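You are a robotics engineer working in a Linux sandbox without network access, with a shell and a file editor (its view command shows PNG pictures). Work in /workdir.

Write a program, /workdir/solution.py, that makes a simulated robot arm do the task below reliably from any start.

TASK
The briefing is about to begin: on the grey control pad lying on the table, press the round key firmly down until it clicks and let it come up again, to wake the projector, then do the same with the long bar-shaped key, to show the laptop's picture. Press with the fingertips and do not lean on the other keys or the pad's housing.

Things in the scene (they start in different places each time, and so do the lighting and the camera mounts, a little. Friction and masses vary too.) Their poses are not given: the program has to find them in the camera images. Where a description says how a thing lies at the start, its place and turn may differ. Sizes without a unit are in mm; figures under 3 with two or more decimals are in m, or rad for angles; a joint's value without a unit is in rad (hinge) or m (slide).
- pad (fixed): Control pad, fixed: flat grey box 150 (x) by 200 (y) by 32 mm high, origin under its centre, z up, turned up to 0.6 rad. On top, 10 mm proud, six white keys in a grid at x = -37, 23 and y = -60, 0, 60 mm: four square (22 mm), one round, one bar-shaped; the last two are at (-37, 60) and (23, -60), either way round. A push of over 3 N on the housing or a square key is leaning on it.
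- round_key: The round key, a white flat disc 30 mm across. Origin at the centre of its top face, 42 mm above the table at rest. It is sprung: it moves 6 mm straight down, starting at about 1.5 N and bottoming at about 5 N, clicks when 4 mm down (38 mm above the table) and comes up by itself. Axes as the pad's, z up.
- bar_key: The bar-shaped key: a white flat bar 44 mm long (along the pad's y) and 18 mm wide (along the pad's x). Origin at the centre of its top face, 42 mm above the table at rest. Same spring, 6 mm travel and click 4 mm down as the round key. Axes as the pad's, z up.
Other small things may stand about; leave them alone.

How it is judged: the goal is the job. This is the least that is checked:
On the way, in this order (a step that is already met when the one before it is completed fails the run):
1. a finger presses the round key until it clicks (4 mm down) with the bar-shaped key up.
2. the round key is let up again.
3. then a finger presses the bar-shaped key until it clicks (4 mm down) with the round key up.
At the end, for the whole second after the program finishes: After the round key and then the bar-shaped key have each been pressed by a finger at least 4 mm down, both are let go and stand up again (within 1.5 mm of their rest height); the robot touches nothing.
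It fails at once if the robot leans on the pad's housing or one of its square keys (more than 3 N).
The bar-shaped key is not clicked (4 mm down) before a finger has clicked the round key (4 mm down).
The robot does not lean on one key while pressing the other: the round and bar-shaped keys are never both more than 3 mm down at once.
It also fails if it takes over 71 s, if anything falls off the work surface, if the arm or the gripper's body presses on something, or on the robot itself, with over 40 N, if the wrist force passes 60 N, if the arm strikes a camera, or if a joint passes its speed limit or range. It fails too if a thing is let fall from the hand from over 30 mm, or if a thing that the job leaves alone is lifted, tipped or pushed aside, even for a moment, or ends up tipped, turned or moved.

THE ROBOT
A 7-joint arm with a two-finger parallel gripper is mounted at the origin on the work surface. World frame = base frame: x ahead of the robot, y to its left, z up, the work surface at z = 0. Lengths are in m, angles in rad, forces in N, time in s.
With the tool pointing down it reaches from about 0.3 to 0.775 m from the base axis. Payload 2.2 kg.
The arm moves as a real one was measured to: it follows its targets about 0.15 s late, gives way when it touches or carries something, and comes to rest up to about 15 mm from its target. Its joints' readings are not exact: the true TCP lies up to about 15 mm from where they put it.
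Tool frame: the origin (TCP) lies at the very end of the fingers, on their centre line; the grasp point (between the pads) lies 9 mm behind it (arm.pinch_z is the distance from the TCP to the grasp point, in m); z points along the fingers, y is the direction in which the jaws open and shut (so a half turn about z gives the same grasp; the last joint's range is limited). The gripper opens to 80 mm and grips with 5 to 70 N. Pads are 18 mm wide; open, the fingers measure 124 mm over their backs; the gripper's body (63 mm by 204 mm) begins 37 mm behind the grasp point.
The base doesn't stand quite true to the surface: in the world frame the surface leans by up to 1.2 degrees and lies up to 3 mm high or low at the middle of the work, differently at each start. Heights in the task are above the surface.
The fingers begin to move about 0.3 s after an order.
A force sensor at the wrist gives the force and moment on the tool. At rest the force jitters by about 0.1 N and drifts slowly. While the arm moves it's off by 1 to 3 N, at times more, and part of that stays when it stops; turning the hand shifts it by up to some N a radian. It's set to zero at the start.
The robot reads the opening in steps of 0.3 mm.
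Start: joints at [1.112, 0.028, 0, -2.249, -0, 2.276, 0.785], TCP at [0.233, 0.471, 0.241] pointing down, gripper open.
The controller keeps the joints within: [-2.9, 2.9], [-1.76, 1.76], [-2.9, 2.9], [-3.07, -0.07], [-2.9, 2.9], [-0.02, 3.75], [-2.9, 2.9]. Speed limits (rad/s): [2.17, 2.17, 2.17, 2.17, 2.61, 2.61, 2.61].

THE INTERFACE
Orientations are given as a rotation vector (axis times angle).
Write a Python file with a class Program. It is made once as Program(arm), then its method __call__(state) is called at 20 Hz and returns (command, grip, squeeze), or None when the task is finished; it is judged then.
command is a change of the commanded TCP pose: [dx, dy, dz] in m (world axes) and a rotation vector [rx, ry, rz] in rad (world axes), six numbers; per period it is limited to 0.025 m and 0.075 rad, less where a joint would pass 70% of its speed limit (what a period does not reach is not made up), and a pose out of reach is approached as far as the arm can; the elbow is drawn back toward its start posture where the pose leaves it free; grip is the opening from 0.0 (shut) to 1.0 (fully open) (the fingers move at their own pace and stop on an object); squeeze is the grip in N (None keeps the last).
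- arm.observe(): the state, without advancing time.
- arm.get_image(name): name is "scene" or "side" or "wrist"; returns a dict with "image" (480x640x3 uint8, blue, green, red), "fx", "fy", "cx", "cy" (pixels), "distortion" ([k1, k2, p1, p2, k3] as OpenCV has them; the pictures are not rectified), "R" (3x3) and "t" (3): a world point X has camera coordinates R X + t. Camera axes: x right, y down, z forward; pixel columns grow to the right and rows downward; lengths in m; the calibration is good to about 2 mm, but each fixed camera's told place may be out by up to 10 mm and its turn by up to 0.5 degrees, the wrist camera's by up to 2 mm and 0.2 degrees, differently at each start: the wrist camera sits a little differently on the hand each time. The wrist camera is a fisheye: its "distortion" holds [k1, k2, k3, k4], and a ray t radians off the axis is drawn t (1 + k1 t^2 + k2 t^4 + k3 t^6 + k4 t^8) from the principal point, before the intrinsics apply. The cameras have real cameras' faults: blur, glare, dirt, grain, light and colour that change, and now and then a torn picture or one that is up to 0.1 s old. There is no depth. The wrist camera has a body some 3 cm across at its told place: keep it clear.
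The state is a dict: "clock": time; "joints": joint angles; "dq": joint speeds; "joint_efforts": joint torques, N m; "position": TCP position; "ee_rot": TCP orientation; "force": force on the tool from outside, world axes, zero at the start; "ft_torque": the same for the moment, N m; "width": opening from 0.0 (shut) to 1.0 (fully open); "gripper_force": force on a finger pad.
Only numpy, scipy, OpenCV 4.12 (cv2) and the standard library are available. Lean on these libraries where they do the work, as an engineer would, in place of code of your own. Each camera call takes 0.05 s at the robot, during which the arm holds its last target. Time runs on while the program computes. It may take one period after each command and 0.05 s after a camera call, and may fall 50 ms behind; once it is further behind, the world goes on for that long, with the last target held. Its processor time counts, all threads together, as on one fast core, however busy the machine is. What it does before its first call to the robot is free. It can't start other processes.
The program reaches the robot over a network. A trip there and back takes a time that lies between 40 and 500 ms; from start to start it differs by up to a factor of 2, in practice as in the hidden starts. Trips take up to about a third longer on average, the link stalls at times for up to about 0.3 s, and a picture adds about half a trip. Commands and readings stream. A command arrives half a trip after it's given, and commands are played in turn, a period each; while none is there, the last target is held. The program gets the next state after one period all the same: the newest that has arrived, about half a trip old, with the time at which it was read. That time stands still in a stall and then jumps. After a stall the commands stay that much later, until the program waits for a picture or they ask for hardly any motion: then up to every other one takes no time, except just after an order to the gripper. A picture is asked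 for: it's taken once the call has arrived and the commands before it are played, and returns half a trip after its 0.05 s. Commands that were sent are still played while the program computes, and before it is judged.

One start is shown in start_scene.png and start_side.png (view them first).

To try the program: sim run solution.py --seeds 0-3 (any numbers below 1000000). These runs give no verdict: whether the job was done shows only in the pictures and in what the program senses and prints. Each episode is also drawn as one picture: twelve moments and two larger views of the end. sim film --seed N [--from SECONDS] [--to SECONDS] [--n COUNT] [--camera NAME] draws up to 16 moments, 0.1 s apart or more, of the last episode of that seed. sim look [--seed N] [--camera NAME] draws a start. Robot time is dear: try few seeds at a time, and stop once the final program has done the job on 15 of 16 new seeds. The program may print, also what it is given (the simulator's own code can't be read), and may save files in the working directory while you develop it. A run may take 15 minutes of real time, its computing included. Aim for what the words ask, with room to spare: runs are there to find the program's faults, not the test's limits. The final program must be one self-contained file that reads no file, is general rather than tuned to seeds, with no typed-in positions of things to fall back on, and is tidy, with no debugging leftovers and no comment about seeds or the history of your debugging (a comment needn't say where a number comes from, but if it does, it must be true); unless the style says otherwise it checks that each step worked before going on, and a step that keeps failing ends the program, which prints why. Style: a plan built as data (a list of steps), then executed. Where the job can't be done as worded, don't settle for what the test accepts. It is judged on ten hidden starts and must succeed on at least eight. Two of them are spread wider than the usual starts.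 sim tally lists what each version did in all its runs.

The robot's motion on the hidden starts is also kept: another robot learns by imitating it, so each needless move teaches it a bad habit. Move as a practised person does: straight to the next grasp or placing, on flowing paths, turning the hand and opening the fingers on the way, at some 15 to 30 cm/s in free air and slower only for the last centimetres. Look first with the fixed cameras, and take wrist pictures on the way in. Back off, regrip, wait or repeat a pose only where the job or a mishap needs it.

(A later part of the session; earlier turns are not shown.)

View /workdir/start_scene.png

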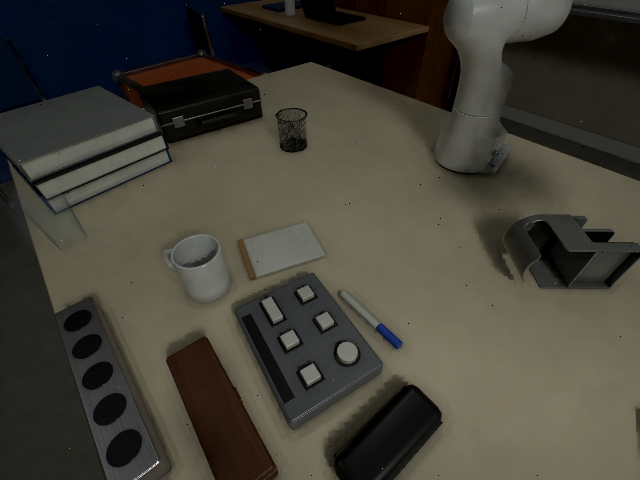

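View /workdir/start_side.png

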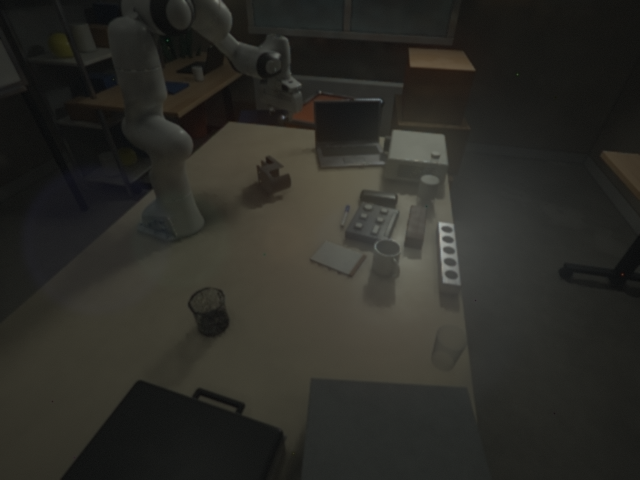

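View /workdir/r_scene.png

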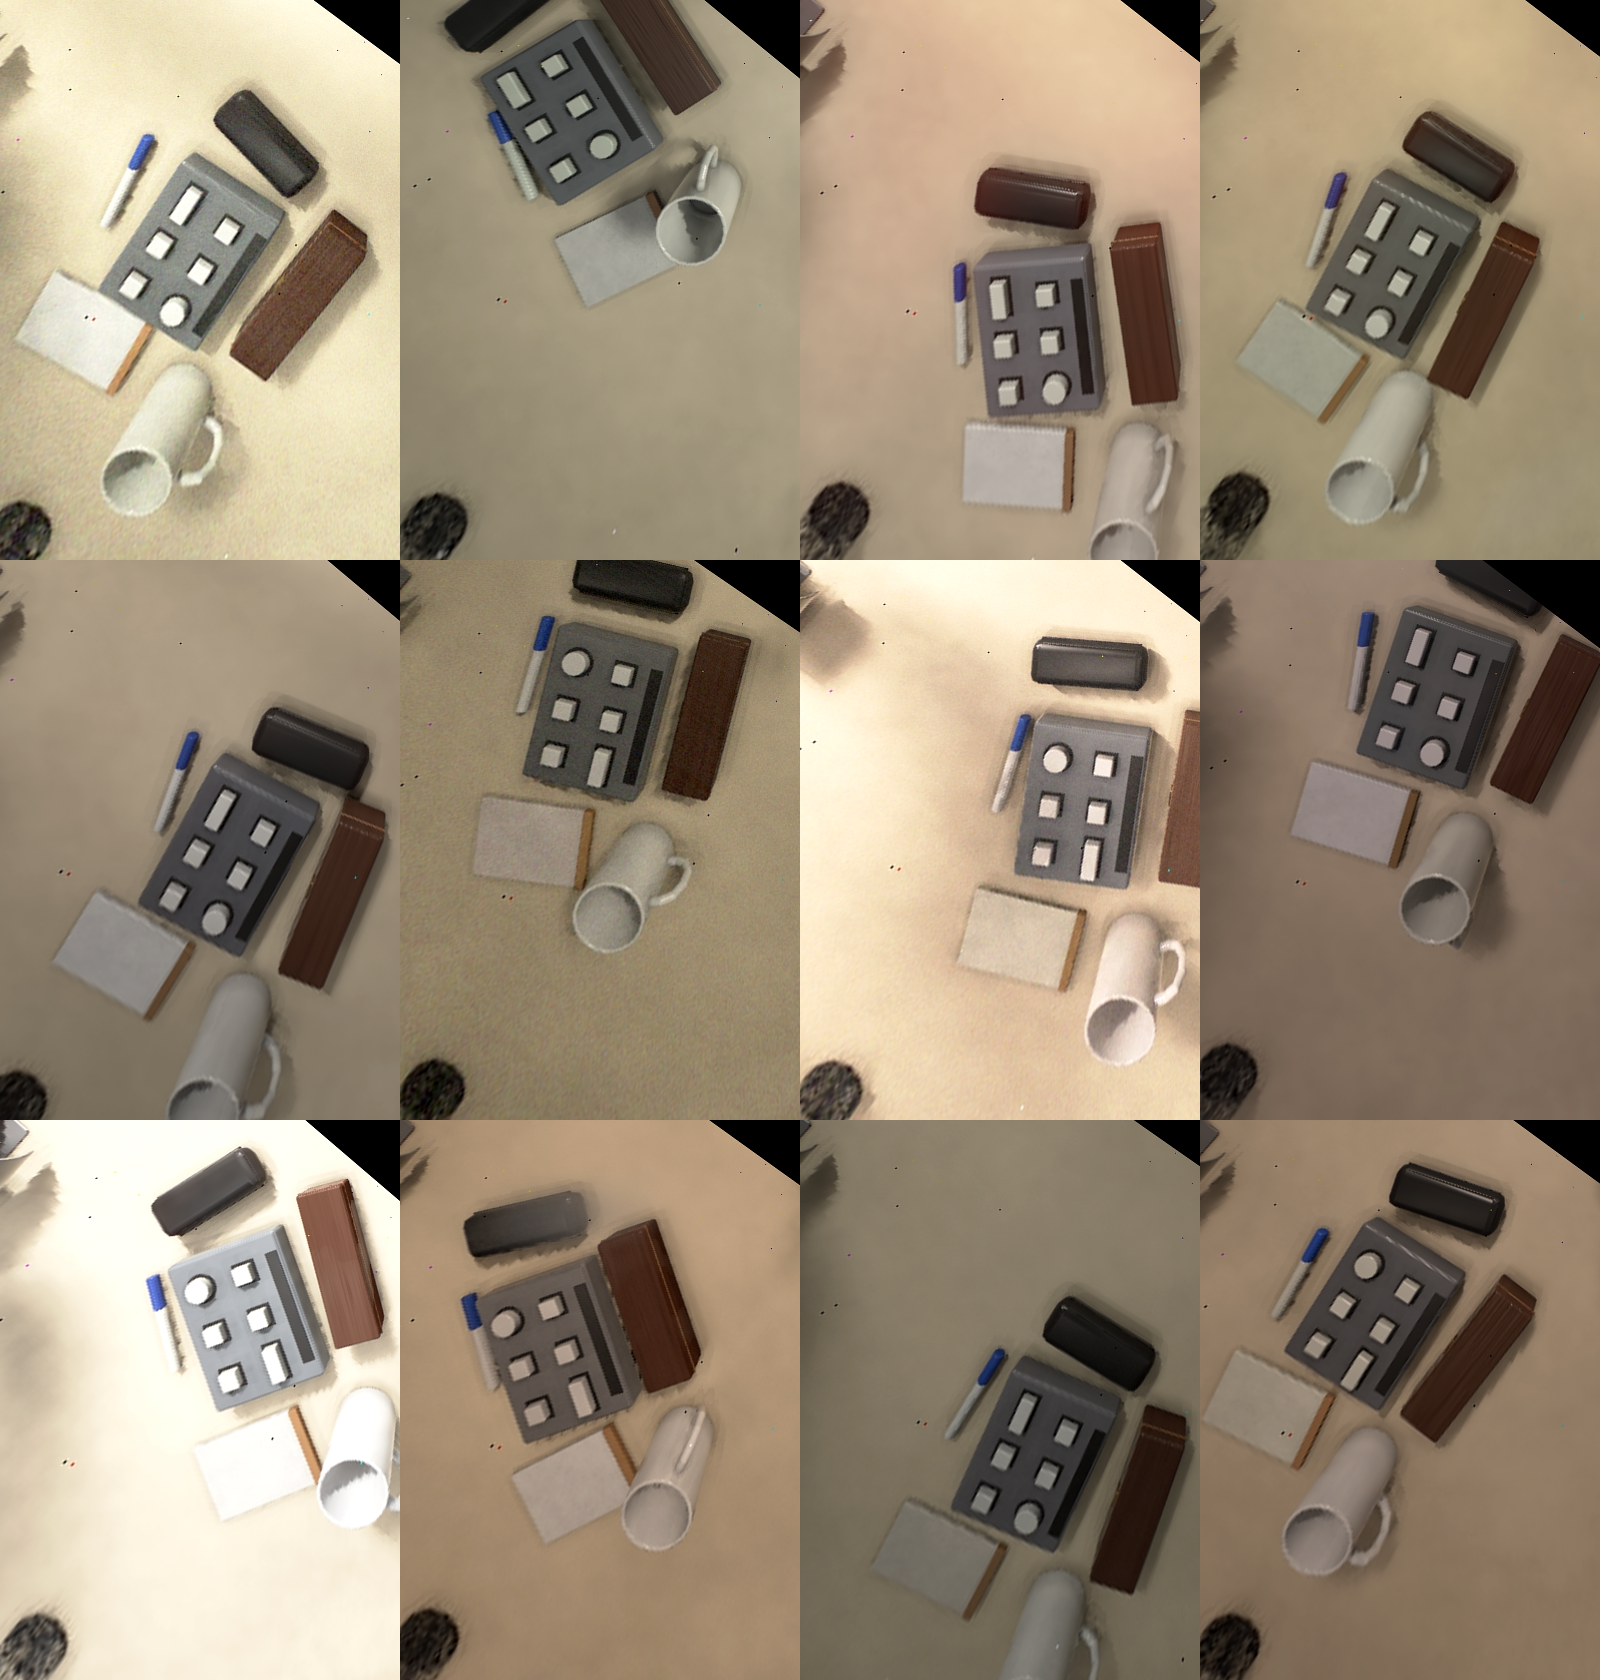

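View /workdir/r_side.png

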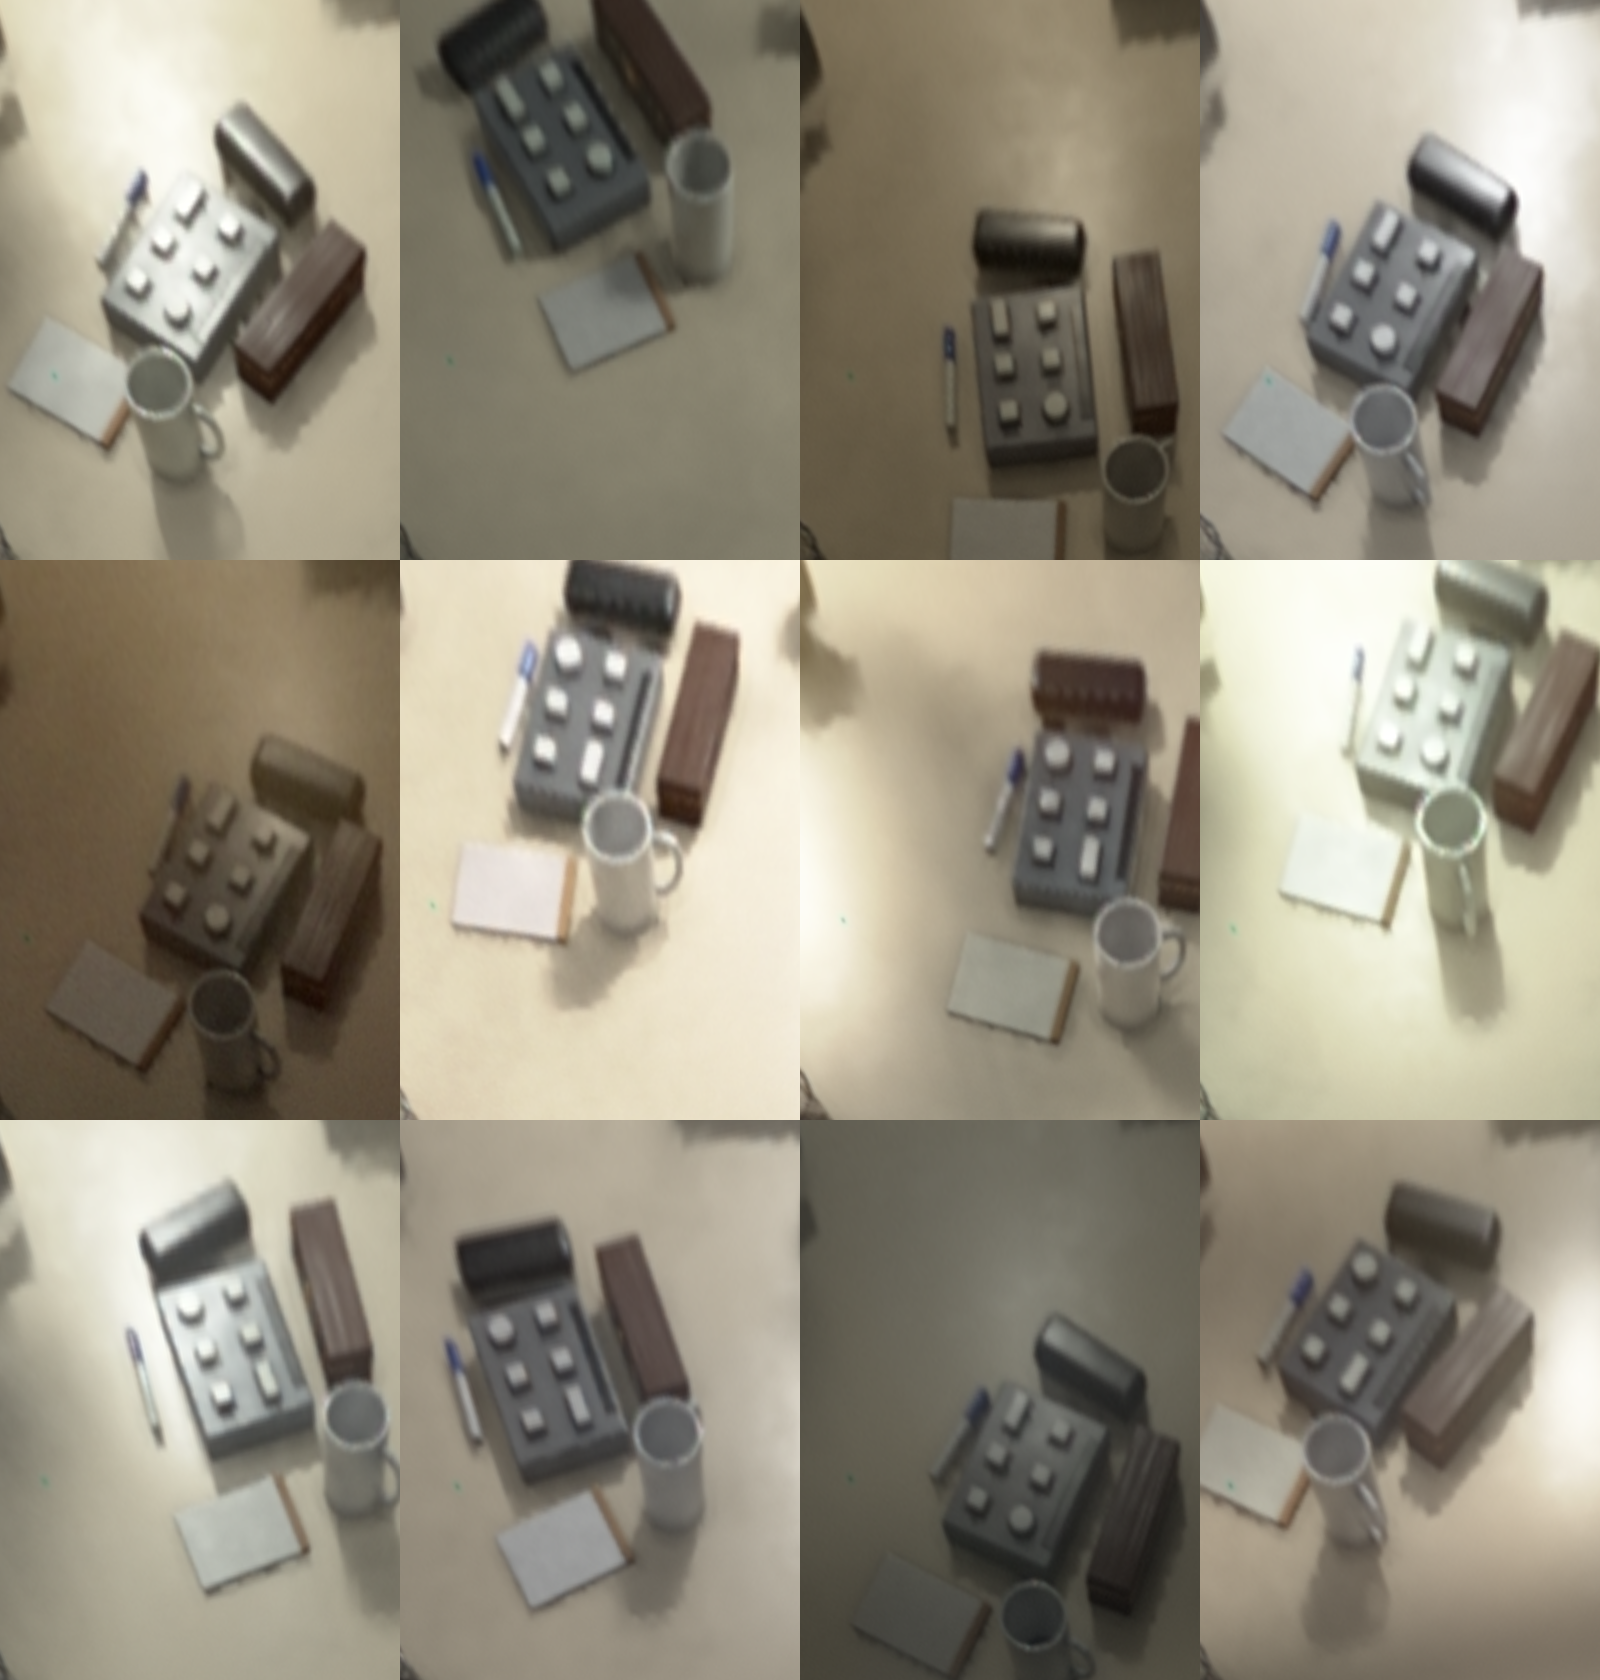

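```bash
cd /workdir; cat > vis0.py <<'E'
import cv2,numpy as np
from scipy.spatial.transform import Rotation as Rot
KEY_TOP=.042
SITES=np.array([[-.037,.06],[.023,-.06]])
SQ=[(-.037,0),(-.037,-.06),(.023,0),(.023,.06)]
def rect(c,w,l): return np.array(c)+np.array([[-w,-l],[w,-l],[w,l],[-w,l]])/2
def outlines(layout):
    a=np.linspace(0,2*np.pi,24,endpoint=False)
    return [SITES[layout]+.015*np.c_[np.cos(a),np.sin(a)],rect(SITES[1-layout],.018,.044)]+[rect(c,.022,.022) for c in SQ]
def project(c,P):
    K=np.array([[c['fx'],0,c['cx']],[0,c['fy'],c['cy']],[0,0,1]])
    return cv2.projectPoints(P.reshape(-1,3),cv2.Rodrigues(np.array(c['R']))[0],np.array(c['t']),K,np.array(c['distortion']))[0].reshape(P.shape[:-1]+(2,)).astype(np.float32)
def template(layout,res):
    f=4;r=res/f
    w,h=int(.13/res)|1,int(.19/res)|1
    im=np.zeros((h*f,w*f),np.uint8)
    for o in outlines(layout):
        cv2.fillConvexPoly(im,np.round(((o-[-.007,0])/r+[(w*f-1)/2,(h*f-1)/2])*16).astype(np.int32),255,shift=4)
    return cv2.GaussianBlur(cv2.resize(im,(w,h),interpolation=cv2.INTER_AREA).astype(np.float32),(0,0),.8)
def find(c,res=.003):
    X,Y=np.meshgrid(np.arange(.15,.95,res),np.arange(-.55,.55,res))
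    g=cv2.medianBlur(cv2.cvtColor(c['image'],cv2.COLOR_BGR2GRAY),3).astype(np.float32)
    top=cv2.remap(g,project(c,np.dstack([X,Y,X*0+KEY_TOP])),None,cv2.INTER_LINEAR,borderMode=cv2.BORDER_REPLICATE)
    top=top-cv2.GaussianBlur(top,(0,0),.02/res)
    T=[template(l,res) for l in (0,1)]
    out=[]
    H,W=top.shape
    for yaw in np.arange(-.8,.81,.05):
        M=cv2.getRotationMatrix2D((W/2,H/2),np.degrees(yaw),1)
        im=cv2.warpAffine(top,M,(W,H))
        for l in (0,1):
            _,s,_,p=cv2.minMaxLoc(cv2.matchTemplate(im,T[l],cv2.TM_CCOEFF_NORMED))
            q=np.array(p)+(np.array(T[l].shape[::-1])-1)/2+[.007/res,0]
            xy=cv2.invertAffineTransform(M)@[*q,1]*res+[.15,-.55]
            out.append((s,l,yaw,xy))
    out.sort(key=lambda o:-o[0])
    return out
if __name__=='__main__':
    import pickle,glob,time
    np.set_printoptions(precision=3,suppress=True)
    for f in sorted(glob.glob('data/g_*')):
      for n in ['scene','side']:
        t=time.process_time();o=find(pickle.load(open(f,'rb'))[n]);b=o[0]
        print(n,np.round(b[:3],2),b[3],'other layout %.2f'%[x for x in o if x[1]!=b[1]][0][0],'elsewhere %.2f'%[x for x in o if np.linalg.norm(x[3]-b[3])>.03][0][0],'%.2f'%(time.process_time()-t))
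E
python3 vis0.py
```

```text
scene [ 0.79  1.   -0.6 ] [0.53  0.024] other layout 0.70 elsewhere 0.76 0.47
side [ 0.52  0.   -0.75] [1.067 0.107] other layout 0.41 elsewhere 0.45 0.30
scene [0.81 1.   0.55] [0.505 0.206] other layout 0.71 elsewhere 0.45 0.30
side [1.  0.  0.8] [0.037 0.055] other layout 1.00 elsewhere 0.87 0.30
scene [1.   0.   0.65] [0.039 0.171] other layout 0.81 elsewhere 0.81 0.29
side [1.  1.  0.8] [0.034 0.087] other layout 0.72 elsewhere 0.72 0.31
scene [ 0.78  1.   -0.5 ] [0.528 0.004] other layout 0.69 elsewhere 0.47 0.29
side [0.76 0.   0.6 ] [0.033 0.197] other layout 0.72 elsewhere 0.72 0.29
scene [ 0.83  1.   -0.5 ] [ 0.579 -0.034] other layout 0.75 elsewhere 0.55 0.30
side [ 0.53  1.   -0.5 ] [ 0.579 -0.027] other layout 0.50 elsewhere 0.42 0.29
scene [1.  0.  0.8] [0.039 0.096] other layout 1.00 elsewhere 0.88 0.24
side [1.   0.   0.75] [0.043 0.083] other layout 1.00 elsewhere 0.88 0.28
scene [ 0.81  0.   -0.15] [0.646 0.036] other layout 0.69 elsewhere 0.39 0.29
side [1.   0.   0.65] [0.033 0.14 ] other layout 1.00 elsewhere 1.00 0.29
scene [0.89 0.   0.65] [0.036 0.176] other layout 0.80 elsewhere 0.80 0.30
side [ 0.44  1.   -0.3 ] [0.588 0.185] other layout 0.41 elsewhere 0.41 0.28
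scene [1.   0.   0.75] [0.032 0.138] other layout 1.00 elsewhere 0.89 0.27
side [1.  0.  0.8] [0.026 0.108] other layout 0.41 elsewhere 0.51 0.27
scene [1.  1.  0.8] [0.041 0.102] other layout 0.81 elsewhere 0.89 0.25
side [0.84 0.   0.35] [0.479 0.046] other layout 0.76 elsewhere 0.54 0.31
scene [1.  1.  0.8] [0.026 0.087] other layout 0.72 elsewhere 0.79 0.26
side [ 0.62  1.   -0.4 ] [ 0.579 -0.078] other layout 0.55 elsewhere 0.42 0.27
scene [ 0.81  0.   -0.55] [0.508 0.099] other layout 0.71 elsewhere 0.48 0.25
side [1.   0.   0.75] [0.026 0.092] other layout 1.00 elsewhere 0.81 0.31
```

```bash
cd /workdir; sed -i 's/im=cv2.warpAffine(top,M,(W,H))/im=cv2.warpAffine(top,M,(W,H))+N/; s/    H,W=top.shape/    H,W=top.shape;N=np.random.normal(0,2,top.shape).astype(np.float32)/' vis0.py; python3 vis0.py
sed '/^if __name__/,$d' vis0.py > probe.py; cat >> probe.py <<'E'
import pickle,time
class Program:
    def __init__(s,arm):
        s.arm=arm;s.g=None;s.log=[];s.pics=[]
    def __call__(s,st):
        s.st=st
        if s.g is None:
            s.p=np.array(st['position']);s.R=Rot.from_rotvec(st['ee_rot']);s.g=s.run()
        r=next(s.g,None)
        s.log.append((dict(st),s.p.copy(),s.R.as_rotvec()))
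        if r is None:
            f=f'data/p_{time.time_ns()}.pkl';print(f);pickle.dump((s.log,s.pics),open(f,'wb'))
        return r
    def go(s,p,R):
        d=np.r_[p-s.p,(R*s.R.inv()).as_rotvec()];s.p=p.copy();s.R=R
        return d,0.,40.
    def move(s,p1,R1,T,via=None):
        p0,R0=s.p.copy(),s.R;n=int(T*20);rv=(R1*R0.inv()).as_rotvec()
        via=(p0+p1)/2 if via is None else via
        for i in range(1,n+1):
            u=i/n;u=u**3*(10-15*u+6*u*u)
            yield s.go((1-u)**2*p0+2*u*(1-u)*via+u*u*p1,Rot.from_rotvec(rv*u)*R0)
    def wait(s,n):
        for i in range(n): yield s.go(s.p,s.R)
    def pic(s):
        c=s.arm.get_image('wrist');s.pics.append((c,s.arm.observe(),len(s.log)))
    def run(s):
        sc,l,yaw,xy=find(s.arm.get_image('scene'))[0];print(sc,l,yaw,xy)
        s.pics.append((l,yaw,xy))
        Rz=Rot.from_euler('z',yaw);R=Rot.from_euler('z',yaw+np.pi/2)*Rot.from_euler('x',np.pi)
        K=[np.r_[xy,0]+Rz.apply([*SITES[i],.042]) for i in (l,1-l)]
        up=np.array([0,0,1.])
        yield from s.move(K[0]+.07*up,R,2.8,K[0]+.19*up)
        s.pic()
        yield from s.wait(15)
        s.pic()
        yield from s.move(K[0]+.04*up,R,.8)
        yield from s.wait(15)
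        s.pic()
        yield from s.move(K[1]+.04*up,R,1.2)
        s.pic()
        yield from s.wait(15)
        s.pic()
        yield from s.move(s.p+[.005,0,0],R,.5)
        yield from s.wait(10)
        yield from s.move(s.p+[-.01,0,0],R,.5)
        yield from s.wait(15)
        s.pic()
E
sim run probe.py --seeds 0-2
```

```text
scene [ 0.79  1.   -0.6 ] [0.53  0.024] other layout 0.70 elsewhere 0.51 0.41
side [ 0.45  0.   -0.55] [0.575 0.019] other layout 0.41 elsewhere 0.41 0.18
scene [0.81 1.   0.55] [0.505 0.206] other layout 0.71 elsewhere 0.45 0.19
side [0.86 1.   0.55] [0.5   0.197] other layout 0.79 elsewhere 0.49 0.19
scene [0.81 1.   0.1 ] [ 0.588 -0.082] other layout 0.71 elsewhere 0.57 0.19
side [0.64 1.   0.1 ] [ 0.59  -0.097] other layout 0.57 elsewhere 0.49 0.19
scene [ 0.78  1.   -0.5 ] [0.528 0.004] other layout 0.69 elsewhere 0.47 0.18
side [ 0.72  1.   -0.45] [ 0.537 -0.005] other layout 0.65 elsewhere 0.44 0.18
scene [ 0.83  1.   -0.5 ] [ 0.579 -0.034] other layout 0.75 elsewhere 0.55 0.19
side [ 0.52  1.   -0.5 ] [ 0.579 -0.027] other layout 0.50 elsewhere 0.39 0.20
scene [ 0.87  0.   -0.25] [0.54  0.153] other layout 0.75 elsewhere 0.54 0.20
side [ 0.87  0.   -0.25] [0.534 0.167] other layout 0.81 elsewhere 0.50 0.21
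scene [ 0.81  0.   -0.15] [0.646 0.036] other layout 0.69 elsewhere 0.36 0.20
side [ 0.88  0.   -0.15] [0.648 0.045] other layout 0.79 elsewhere 0.45 0.21
scene [ 0.8  1.  -0.3] [0.588 0.173] other layout 0.70 elsewhere 0.48 0.21
side [ 0.44  1.   -0.3 ] [0.588 0.185] other layout 0.41 elsewhere 0.41 0.20
scene [0.62 0.   0.35] [0.599 0.093] other layout 0.50 elsewhere 0.40 0.21
side [0.49 0.   0.3 ] [0.647 0.104] other layout 0.41 elsewhere 0.45 0.20
scene [0.79 0.   0.35] [0.484 0.051] other layout 0.69 elsewhere 0.55 0.20
side [0.83 0.   0.35] [0.479 0.046] other layout 0.76 elsewhere 0.47 0.20
scene [ 0.78  1.   -0.45] [ 0.584 -0.087] other layout 0.69 elsewhere 0.55 0.20
side [ 0.61  1.   -0.4 ] [ 0.579 -0.078] other layout 0.55 elsewhere 0.41 0.20
scene [ 0.81  0.   -0.55] [0.508 0.099] other layout 0.71 elsewhere 0.48 0.21
side [ 0.81  0.   -0.55] [0.505 0.1  ] other layout 0.72 elsewhere 0.51 0.18
seed 0: ran (15.27 s, 0.31 s of it while the program computed)
  peaks (forces smoothed over 0.04 s; joint_speed as a share of its limit): {'wrist_N': 2.04, 'joint_speed': 0.37}
  printed:
    0.7909137010574341 1 -0.5999999999999999 [0.52956208 0.02391161]
    data/p_1799222211575139447.pkl
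seed 1: ran (16.27 s, 0.22 s of it while the program computed)
  peaks (forces smoothed over 0.04 s; joint_speed as a share of its limit): {'wrist_N': 1.16, 'joint_speed': 0.52}
  printed:
    0.8121227025985718 1 0.5500000000000012 [0.50462183 0.20638272]
    data/p_1799222212559417910.pkl
seed 2: ran (15.45 s, 0.09 s of it while the program computed)
  peaks (forces smoothed over 0.04 s; joint_speed as a share of its limit): {'wrist_N': 1.69, 'joint_speed': 0.42}
  printed:
    0.7752963304519653 1 -0.4999999999999998 [0.52803628 0.00422578]
    data/p_1799222211271038559.pkl
seed 0 drawn, picture: /workdir/pics/film_16_0.png
seed 1 drawn, picture: /workdir/pics/film_16_1.png
seed 2 drawn, picture: /workdir/pics/film_16_2.png
3 run
```

```bash
cd /workdir; cat > v.py <<'E'
import pickle,glob,cv2,numpy as np
from scipy.spatial.transform import Rotation as Rot
np.set_printoptions(precision=1,suppress=True,linewidth=200)
rows=[]
for k,f in enumerate(sorted(glob.glob('data/p_*'))):
    log,pics=pickle.load(open(f,'rb'))
    rows.append(np.hstack([pics[i][0]['image'] for i in (1,3,5)]))
    for c,st,n in pics[1:]:
        T=Rot.from_rotvec(st['ee_rot']).as_matrix();C=-c['R'].T@c['t']
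        print(n,'%.2f'%st['clock'],T.T@(C-st['position'])*1e3,Rot.from_matrix(c['R']@T).as_rotvec()*1e3)
    if k in(0,2):
      for i,(st,p,r) in enumerate(log):
        if i%3==0:print(i,'%.2f'%st['clock'],p*1e3,(st['position']-p)*1e3,(Rot.from_rotvec(st['ee_rot'])*Rot.from_rotvec(r).inv()).as_rotvec()*1e3,st['force'])
cv2.imwrite('m.png',np.vstack(rows))
E
python3 v.py
```

View /workdir/m.png

View /workdir/pics/film_16_0.png

```text
56 3.98 [ 75.7   6.7 -92. ] [  284.3   283.5 -1552.2]
71 5.48 [ 75.6   7.6 -92.2] [  279.3   281.5 -1557.8]
102 7.73 [ 75.8   7.4 -92.1] [  279.3   281.  -1555.3]
126 9.62 [ 75.3   7.1 -92.6] [  278.6   279.9 -1552.7]
141 11.07 [ 75.6   7.5 -92.1] [  278.5   280.7 -1554.3]
186 13.96 [ 75.7   7.5 -92. ] [  279.2   280.8 -1554.3]
0 0.00 [232.5 470.6 239.7] [-0.   0.1  0. ] [-0.  0.  0.] [0. 0. 0.]
3 0.64 [234.3 467.2 239.6] [-1.9  3.5  0. ] [-0.   0.   0.1] [-0.  0. -0.]
6 0.78 [241.6 453.8 239.4] [-9.1 16.9  0.3] [-0.1  0.   0.6] [ 0.1 -0.1 -0.1]
9 0.96 [256.5 426.3 238.8] [-24.   44.4   0.9] [-0.1  0.1  1.7] [ 0. -0.  0.]
12 1.08 [279.5 383.8 237.6] [-47.   86.8   2.1] [-0.2  0.1  3.5] [ 0.1 -0.   0. ]
15 1.24 [309.5 328.3 235.1] [-76.5 141.9   4.4] [-0.7  0.3  4.7] [-0.6  0.7  0.4]
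18 1.39 [344.3 264.1 231. ] [-103.8  197.9    5.4] [-8.   3.9 -3.1] [-0.7  0.6 -0.9]
21 1.54 [380.9 196.5 224.5] [-122.4  240.7    8.4] [-19.1  11.1  -7.2] [-0.7  2.  -1.4]
24 1.68 [416.3 131.2 215.5] [-135.   269.    16.7] [-26.8  18.2  -9.3] [-0.2  1.4 -0.4]
27 1.77 [447.7  73.1 203.9] [-147.   291.5   28.2] [-30.7  23.5 -10.1] [ 0.3 -0.3 -0.4]
30 2.00 [473.5  25.5 190.1] [-126.5  247.8   39.3] [-27.1  26.9 -13.9] [-1.8  1.9 -0.2]
33 2.15 [492.7 -10.1 174.8] [-116.8  222.4   50.9] [-16.4  26.7 -15.1] [-0.7  0.4 -0.2]
36 2.31 [505.7 -34.1 159.1] [-98.7 179.9  61.1] [ -4.3  20.7 -14.8] [1.9 0.9 0.4]
39 2.40 [513.4 -48.4 144.4] [-89.9 153.8  71.1] [  4.9  13.5 -13.5] [-1.2 -0.1  0.3]
42 2.58 [517.4 -55.6 131.7] [-65.5  94.3  71.3] [ 5.4 -0.3 -8.6] [-0.2 -0.6  0.6]
45 2.74 [518.9 -58.5 122.1] [-45.1  58.8  66.4] [ 4.8 -1.3 -5.6] [ 0.6  0.  -0.5]
48 2.84 [519.4 -59.3 115.8] [-34.1  40.8  61.1] [ 1.3  1.8 -4.7] [ 0.2 -0.4 -0.7]
51 3.05 [519.5 -59.5 112.8] [-18.   14.7  39.5] [-6.8 10.3 -5.4] [ 0.4 -1.4  0. ]
54 3.18 [519.5 -59.5 112. ] [-12.4   7.5  26.8] [-8.9 14.4 -5.6] [ 0.4 -0.7 -0. ]
57 4.03 [519.5 -59.5 112. ] [-6.1  2.9  1.1] [  0.6  14.9 -10.2] [ 0.  -0.1  0.1]
60 4.18 [519.5 -59.5 112. ] [-6.   3.2  1.1] [ 0.7 14.9 -9.8] [-0.2 -0.1  0.2]
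63 4.29 [519.5 -59.5 112. ] [-6.   3.2  1.1] [ 0.8 14.9 -9.7] [-0.  -0.   0.1]
66 4.48 [519.5 -59.5 112. ] [-6.   3.3  1.1] [ 0.8 14.9 -9.7] [-0.1 -0.1  0.2]
69 4.58 [519.5 -59.5 112. ] [-6.   3.5  1. ] [ 1.6 14.8 -9.5] [0.  0.1 0.4]
72 5.53 [519.5 -59.5 111.5] [-4.8  3.7 -0.2] [11.7 13.5 -1.5] [-0.2 -0.1  0.1]
75 5.68 [519.5 -59.5 106.6] [-4.8  3.8  4.7] [11.8 13.5 -1.3] [-0.1 -0.2  0.1]
78 5.83 [519.5 -59.5  97. ] [-4.8  3.9 14.3] [11.8 13.5 -1.1] [-0.  -0.1  0.2]
81 5.99 [519.5 -59.5  87.4] [-4.8  3.9 23.9] [11.7 13.5 -0.8] [-0.1 -0.1  0.2]
84 6.10 [519.5 -59.5  82.5] [-4.8  4.  28.7] [11.9 13.5  0.6] [-0.1  0.   0.1]
87 6.20 [519.5 -59.5  82. ] [-4.8  4.2 28.8] [13.  13.6  1.7] [0.1 0.1 0.2]
90 6.44 [519.5 -59.5  82. ] [-5.3  3.9 18.3] [12.7 15.2  1.3] [0.3 0.2 0.4]
93 6.58 [519.5 -59.5  82. ] [-6.   3.7  7.8] [ 9.8 16.5  2. ] [ 0.3 -0.2 -0.9]
96 6.73 [519.5 -59.5  82. ] [-6.2  3.7  0.2] [ 8.7 15.7  2.3] [ 0.4  0.  -0.8]
99 6.89 [519.5 -59.5  82. ] [-5.5  3.8 -0.2] [10.2 13.5  3. ] [ 0.3 -0.1  0.3]
102 7.04 [519.5 -59.4  82. ] [-4.9  3.5 -0. ] [10.9 12.7  5.6] [ 0.  -0.1  0. ]
105 7.88 [519.6 -54.7  82. ] [-5.  -1.4 -0.6] [12.5 13.6 14.8] [-0.2 -0.1 -0. ]
108 8.03 [520.2 -39.   82. ] [ -5.6 -17.   -0.6] [12.5 13.6 14.8] [-0.1 -0.   0. ]
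111 8.16 [521.1 -13.   82. ] [ -6.5 -43.1  -0.6] [12.5 13.6 14.8] [-0.1  0.1 -0. ]
114 8.32 [522.3  18.   82. ] [ -7.6 -74.   -0.6] [12.4 13.6 14.9] [-0.1 -0.1  0. ]
117 8.47 [523.3  46.5  82. ] [  -8.5 -100.3   -0.8] [12.4 14.  15.1] [ 0.5 -1.2  0.2]
120 8.57 [524.  66.  82.] [  -8.7 -114.3   -1. ] [13.4 14.4 15.3] [ 0.2 -1.2 -0.3]
123 8.72 [524.3  73.9  82. ] [  -7.6 -102.2   -1.5] [16.9 15.3 16.2] [ 1.3 -1.3 -1.2]
126 8.92 [524.3  74.6  82. ] [ -6.5 -63.2  -1.5] [17.8 15.5 18.7] [-0.3  0.1 -0.4]
129 9.78 [524.3  74.6  82. ] [-5.3  2.4  1.6] [13.1  6.9 14.8] [-0.1 -0.2  0.1]
132 9.95 [524.3  74.6  82. ] [-5.3  2.4  1.6] [13.1  6.8 14.7] [-0.1 -0.1 -0. ]
135 10.11 [524.3  74.6  82. ] [-5.3  2.4  1.6] [13.1  6.8 14.7] [-0.1 -0.1 -0.1]
138 10.24 [524.3  74.6  82. ] [-5.3  2.4  1.6] [12.9  6.8 14.8] [-0.1 -0.2  0.1]
141 10.33 [524.4  74.6  82. ] [-5.3  2.4  1.6] [12.6  6.8 14.8] [-0.1 -0.1  0. ]
144 11.21 [525.9  74.6  82. ] [-6.9  2.3  1.6] [10.   6.5 14.9] [-0.  -0.3  0.1]
147 11.37 [528.5  74.6  82. ] [-9.4  2.3  1.6] [10.   6.5 14.9] [ 0.  -0.2  0. ]
150 11.53 [529.3  74.6  82. ] [-10.3   2.3   1.6] [10.   6.5 14.9] [-0.1 -0.2 -0. ]
153 11.68 [529.3  74.6  82. ] [-10.1   2.3   1.7] [ 9.8  6.2 15. ] [-0.3 -0.3 -0.1]
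156 11.82 [529.3  74.6  82. ] [-8.3  2.5  2.1] [ 9.7  3.8 15.2] [-0.1 -0.4  0.2]
159 11.97 [529.3  74.6  82. ] [-5.7  2.7  2.1] [ 9.6  1.2 15.2] [0.3 0.1 0.2]
162 12.12 [528.8  74.6  82. ] [-4.2  2.6  1.5] [ 9.3  1.2 15.2] [ 0.1 -0.1 -0.2]
165 12.21 [524.3  74.6  82. ] [0.3 2.6 1.2] [ 9.3  1.5 15.2] [ 0.1 -0.1 -0.2]
168 12.40 [519.9  74.6  82. ] [4.8 2.7 1.2] [ 9.3  1.4 15.3] [ 0.  -0.1  0. ]
171 12.53 [519.3  74.6  82. ] [5.4 2.7 1.2] [ 9.2  1.4 15.3] [-0.  -0.1 -0.1]
174 12.72 [519.3  74.6  82. ] [5.3 2.7 1.2] [ 9.2  1.4 15.3] [ 0.2 -0.2 -0. ]
177 12.88 [519.3  74.6  82. ] [5.2 3.  1.1] [ 9.2  1.7 15.2] [0.1 0.1 0.3]
180 13.02 [519.3  74.6  82. ] [ 2.5  3.4 -0.6] [ 8.6  6.6 15.2] [-0.  0.  0.]
183 13.10 [519.3  74.6  82. ] [ 0.8  3.4 -1.7] [ 8.   9.8 15.2] [ 0.   0.1 -0.1]
186 13.31 [519.3  74.6  82. ] [ 0.3  3.3 -2. ] [ 7.7 10.8 15.1] [ 0.  -0.   0.1]
56 4.16 [ 75.6   6.9 -92.1] [  284.2   282.7 -1552.7]
71 5.52 [ 75.8   7.4 -92.2] [  279.6   281.4 -1557.5]
102 7.71 [ 75.7   7.5 -92.1] [  279.4   281.2 -1556.4]
126 9.54 [ 74.6   7.  -92.7] [  278.5   280.5 -1552.7]
141 10.93 [ 75.6   7.5 -92. ] [  278.5   280.8 -1554.3]
186 13.81 [ 75.7   7.5 -92. ] [  279.2   280.8 -1554.3]
56 4.28 [ 75.7   7.4 -91.7] [  280.2   285.2 -1556.7]
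71 5.82 [ 75.8   7.6 -92. ] [  279.3   281.7 -1556.1]
102 8.18 [ 75.7   7.6 -92. ] [  279.3   281.3 -1555.5]
126 10.15 [ 74.8   9.1 -91.4] [  276.8   281.9 -1552.3]
141 11.75 [ 75.6   7.5 -92. ] [  279.1   280.8 -1554.3]
186 14.75 [ 75.6   7.5 -92. ] [  279.1   280.8 -1554.3]
0 0.00 [232.5 470.6 239.7] [-0.  0.  0.] [-0.  -0.  -0.1] [0. 0. 0.]
3 0.84 [234.6 468.7 239.6] [-2.1  2.   0.1] [-0.  -0.  -3.3] [0. 0. 0.]
6 1.02 [242.7 461.  239.4] [-10.3   9.7   0.3] [ -0.   -0.  -16.2] [-0.1  0.1 -0.1]
9 1.09 [259.5 445.3 238.8] [-27.1  25.4   0.9] [ -0.1  -0.  -43.2] [-0.   0.1  0.1]
12 1.27 [285.4 421.  237.5] [-52.9  49.7   2.1] [ -0.2  -0.  -86.4] [-0.   0.1 -0. ]
15 1.42 [319.2 389.2 235.1] [-86.8  81.5   4.6] [  -0.4   -0.  -146. ] [-0.   0.1 -0.1]
18 1.62 [358.4 352.4 230.9] [-124.1  117.3    8.7] [  -0.7   -0.  -223.2] [-1.1  1.2 -0.3]
21 1.66 [399.6 313.7 224.5] [-163.3  154.8   14.9] [  -1.4    0.  -310. ] [-1.1  1.3 -0.1]
24 1.93 [439.4 276.4 215.5] [-168.7  166.1   19.1] [ -13.2    3.6 -373. ] [0.1 0.8 0.2]
27 2.04 [474.8 243.1 203.9] [-180.5  178.    29.4] [ -18.2    6.  -442.9] [-1.   1.1  0.2]
30 2.22 [503.8 215.9 190.1] [-167.9  163.3   41.7] [ -22.2   11.3 -478.9] [ 0.7  0.9 -1. ]
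33 2.29 [525.5 195.5 174.8] [-169.9  163.6   55.8] [ -21.7   11.9 -540.4] [1.4 1.1 0.9]
36 2.52 [540.1 181.8 159.1] [-125.3  111.1   65.7] [ -12.5    7.1 -495.6] [-0.2  1.2  1.7]
39 2.67 [548.8 173.6 144.4] [-100.4   80.1   70.7] [ -11.3   -0.2 -470.8] [ 0.6 -0.5  1.4]
42 2.78 [553.2 169.5 131.7] [-82.1  61.6  75.1] [ -10.2   -1.1 -456.7] [0.3 0.1 1.9]
45 2.97 [555.  167.8 122.1] [-50.9  33.3  67. ] [ -11.8    1.4 -375.7] [-0.3 -0.1  0.2]
48 3.11 [555.5 167.3 115.8] [-32.5  16.4  57.4] [ -15.6    4.1 -311.8] [ 1.1 -1.  -0.2]
51 3.27 [555.6 167.3 112.8] [-19.    5.4  42.9] [ -17.9    8.  -231.5] [ 0.6  0.3 -0.7]
54 3.38 [555.6 167.3 112. ] [-13.    1.   31.9] [ -18.6   10.5 -174.9] [ 0.4 -0.6 -0.5]
57 4.38 [555.6 167.3 112. ] [-5.4 -0.9  0.8] [ -4.6  17.4 -16.5] [ 0.2  0.5 -0. ]
60 4.53 [555.6 167.3 112. ] [-5.4 -0.7  0.8] [ -4.5  17.4 -16.3] [ 0.3  0.5 -0.2]
63 4.68 [555.6 167.3 112. ] [-5.4 -0.7  0.8] [ -4.5  17.4 -16.3] [ 0.2  0.5 -0.1]
66 4.78 [555.6 167.3 112. ] [-5.4 -0.7  0.8] [ -4.5  17.4 -16.3] [ 0.1  0.5 -0.1]
69 4.90 [555.6 167.3 112. ] [-5.4 -0.7  0.8] [ -4.4  17.5 -16.3] [ 0.1  0.4 -0. ]
72 5.87 [555.6 167.3 111.5] [-5.3 -0.   0.9] [  3.3  19.9 -13.6] [0.2 0.4 0.1]
75 6.02 [555.6 167.3 106.6] [-5.4  0.1  5.8] [  3.4  19.9 -13.4] [0.1 0.5 0. ]
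78 6.17 [555.6 167.3  97. ] [-5.4  0.1 15.4] [  3.4  19.8 -13.4] [0.  0.4 0.1]
81 6.31 [555.6 167.3  87.4] [-5.4  0.1 25. ] [  3.4  19.9 -13.4] [0.1 0.4 0.2]
84 6.47 [555.6 167.3  82.5] [-5.4  0.1 29.9] [  3.3  19.9 -12.7] [0.1 0.5 0. ]
87 6.58 [555.6 167.3  82. ] [-5.4  0.1 30.1] [  3.5  20.2 -12. ] [-0.1  0.5  0.5]
90 6.72 [555.6 167.3  82. ] [-5.6 -0.  26. ] [  3.6  20.9 -11.4] [ 0.  -0.1  0.8]
93 6.91 [555.6 167.3  82. ] [-6.  -0.4 14.6] [  2.3  21.8 -11.2] [-0.2  0.3 -0.3]
96 7.08 [555.6 167.3  82. ] [-6.3 -0.4  5.5] [  1.9  21.3 -10.5] [0.2 0.5 0.3]
99 7.22 [555.6 167.3  82. ] [-6.2 -0.5  0.3] [ 1.7 20.5 -9.3] [ 0.   0.1 -0.7]
102 7.34 [555.5 167.3  82. ] [-5.5 -0.4 -0.1] [ 2.1 19.7 -8.2] [-0.2  0.4  0.1]
105 8.35 [551.5 169.8  82. ] [-0.9 -2.7  0.2] [ 3.7 19.2 -1.4] [0.2 0.4 0.1]
108 8.47 [538.3 178.1  82. ] [ 12.4 -11.    0.2] [ 3.7 19.2 -1.4] [0.2 0.3 0.1]
111 8.62 [516.1 191.8  82. ] [ 34.6 -24.8   0.3] [ 3.7 19.2 -1.4] [0.3 0.2 0.1]
114 8.78 [489.8 208.2  82. ] [ 60.9 -41.2   0.3] [ 3.7 19.2 -1.4] [0.1 0.4 0.1]
117 8.91 [465.6 223.3  82. ] [ 85.  -56.1   0.2] [ 3.7 19.2 -0.7] [-0.   0.1 -0.1]
120 9.07 [449.1 233.6  82. ] [100.2 -63.   -0. ] [ 5.6 20.5  5.4] [ 0.8 -0.1  0.3]
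123 9.22 [442.3 237.8  82. ] [ 96.8 -57.   -4.7] [ 8.6 30.  12.9] [ 1.9 -0.1  0.2]
126 9.37 [441.7 238.2  82. ] [ 77.9 -42.2  -8.9] [ 8.  35.3 15.6] [ 0.6 -0.6 -0.3]
129 10.31 [441.7 238.2  82. ] [ 0.9  1.6 -3.5] [ 2.5 27.3 14.9] [ 0.4  0.3 -0.1]
132 10.43 [441.7 238.2  82. ] [ 0.9  1.6 -3.5] [ 2.5 27.3 14.8] [0.3 0.5 0. ]
135 10.62 [441.7 238.2  82. ] [ 0.9  1.6 -3.5] [ 2.6 27.2 14.8] [ 0.5  0.5 -0.1]
138 10.76 [441.7 238.2  82. ] [ 0.9  1.6 -3.5] [ 2.5 27.3 14.8] [ 0.2  0.5 -0.1]
141 10.91 [441.8 238.2  82. ] [ 0.9  1.6 -3.5] [ 2.6 27.3 14.8] [ 0.4  0.5 -0. ]
144 11.90 [443.3 238.2  82. ] [-0.7  1.6 -3.5] [ 2.5 27.3 14.8] [ 0.3  0.4 -0. ]
147 12.03 [445.9 238.2  82. ] [-3.3  1.6 -3.5] [ 2.6 27.2 14.8] [ 0.4  0.3 -0.1]
150 12.18 [446.7 238.2  82. ] [-4.1  1.6 -3.5] [ 2.5 27.3 14.8] [ 0.3  0.3 -0.1]
153 12.30 [446.7 238.2  82. ] [-4.1  1.6 -3.5] [ 2.6 27.2 14.8] [ 0.4  0.5 -0. ]
156 12.52 [446.7 238.2  82. ] [-4.   1.7 -3.4] [ 2.8 26.7 14.8] [0.2 0.4 0.2]
159 12.67 [446.7 238.2  82. ] [-3.6  1.8 -3.3] [ 3.6 25.2 14.8] [0.3 0.5 0.2]
162 12.81 [446.1 238.2  82. ] [-2.7  1.7 -3.2] [ 4.  24.  14.2] [0.2 0.5 0.1]
165 12.85 [441.7 238.2  82. ] [ 1.8  1.6 -3.2] [ 4.  23.9 14. ] [0.3 0.5 0.1]
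168 13.00 [437.3 238.2  82. ] [ 6.3  1.5 -3.2] [ 4.1 23.8 13.7] [0.2 0.4 0. ]
171 13.22 [436.7 238.2  82. ] [ 6.9  1.5 -3.2] [ 4.1 23.8 13.8] [ 0.2  0.4 -0. ]
174 13.41 [436.7 238.2  82. ] [ 6.9  1.5 -3.2] [ 4.1 23.8 13.7] [ 0.2  0.4 -0. ]
177 13.53 [436.7 238.2  82. ] [ 6.9  1.5 -3.2] [ 4.1 23.8 13.8] [ 0.2  0.5 -0. ]
180 13.68 [436.7 238.2  82. ] [ 6.7  1.4 -3.3] [ 3.8 24.2 13.7] [0.6 0.4 0.1]
183 13.87 [436.7 238.2  82. ] [ 3.3  0.3 -4.9] [ 1.5 28.3 13.6] [ 0.3  0.5 -0.3]
186 13.96 [436.7 238.2  82. ] [ 2.2  0.4 -4.9] [ 1.5 28.3 13.7] [-0.1  0.6 -0.1]
```

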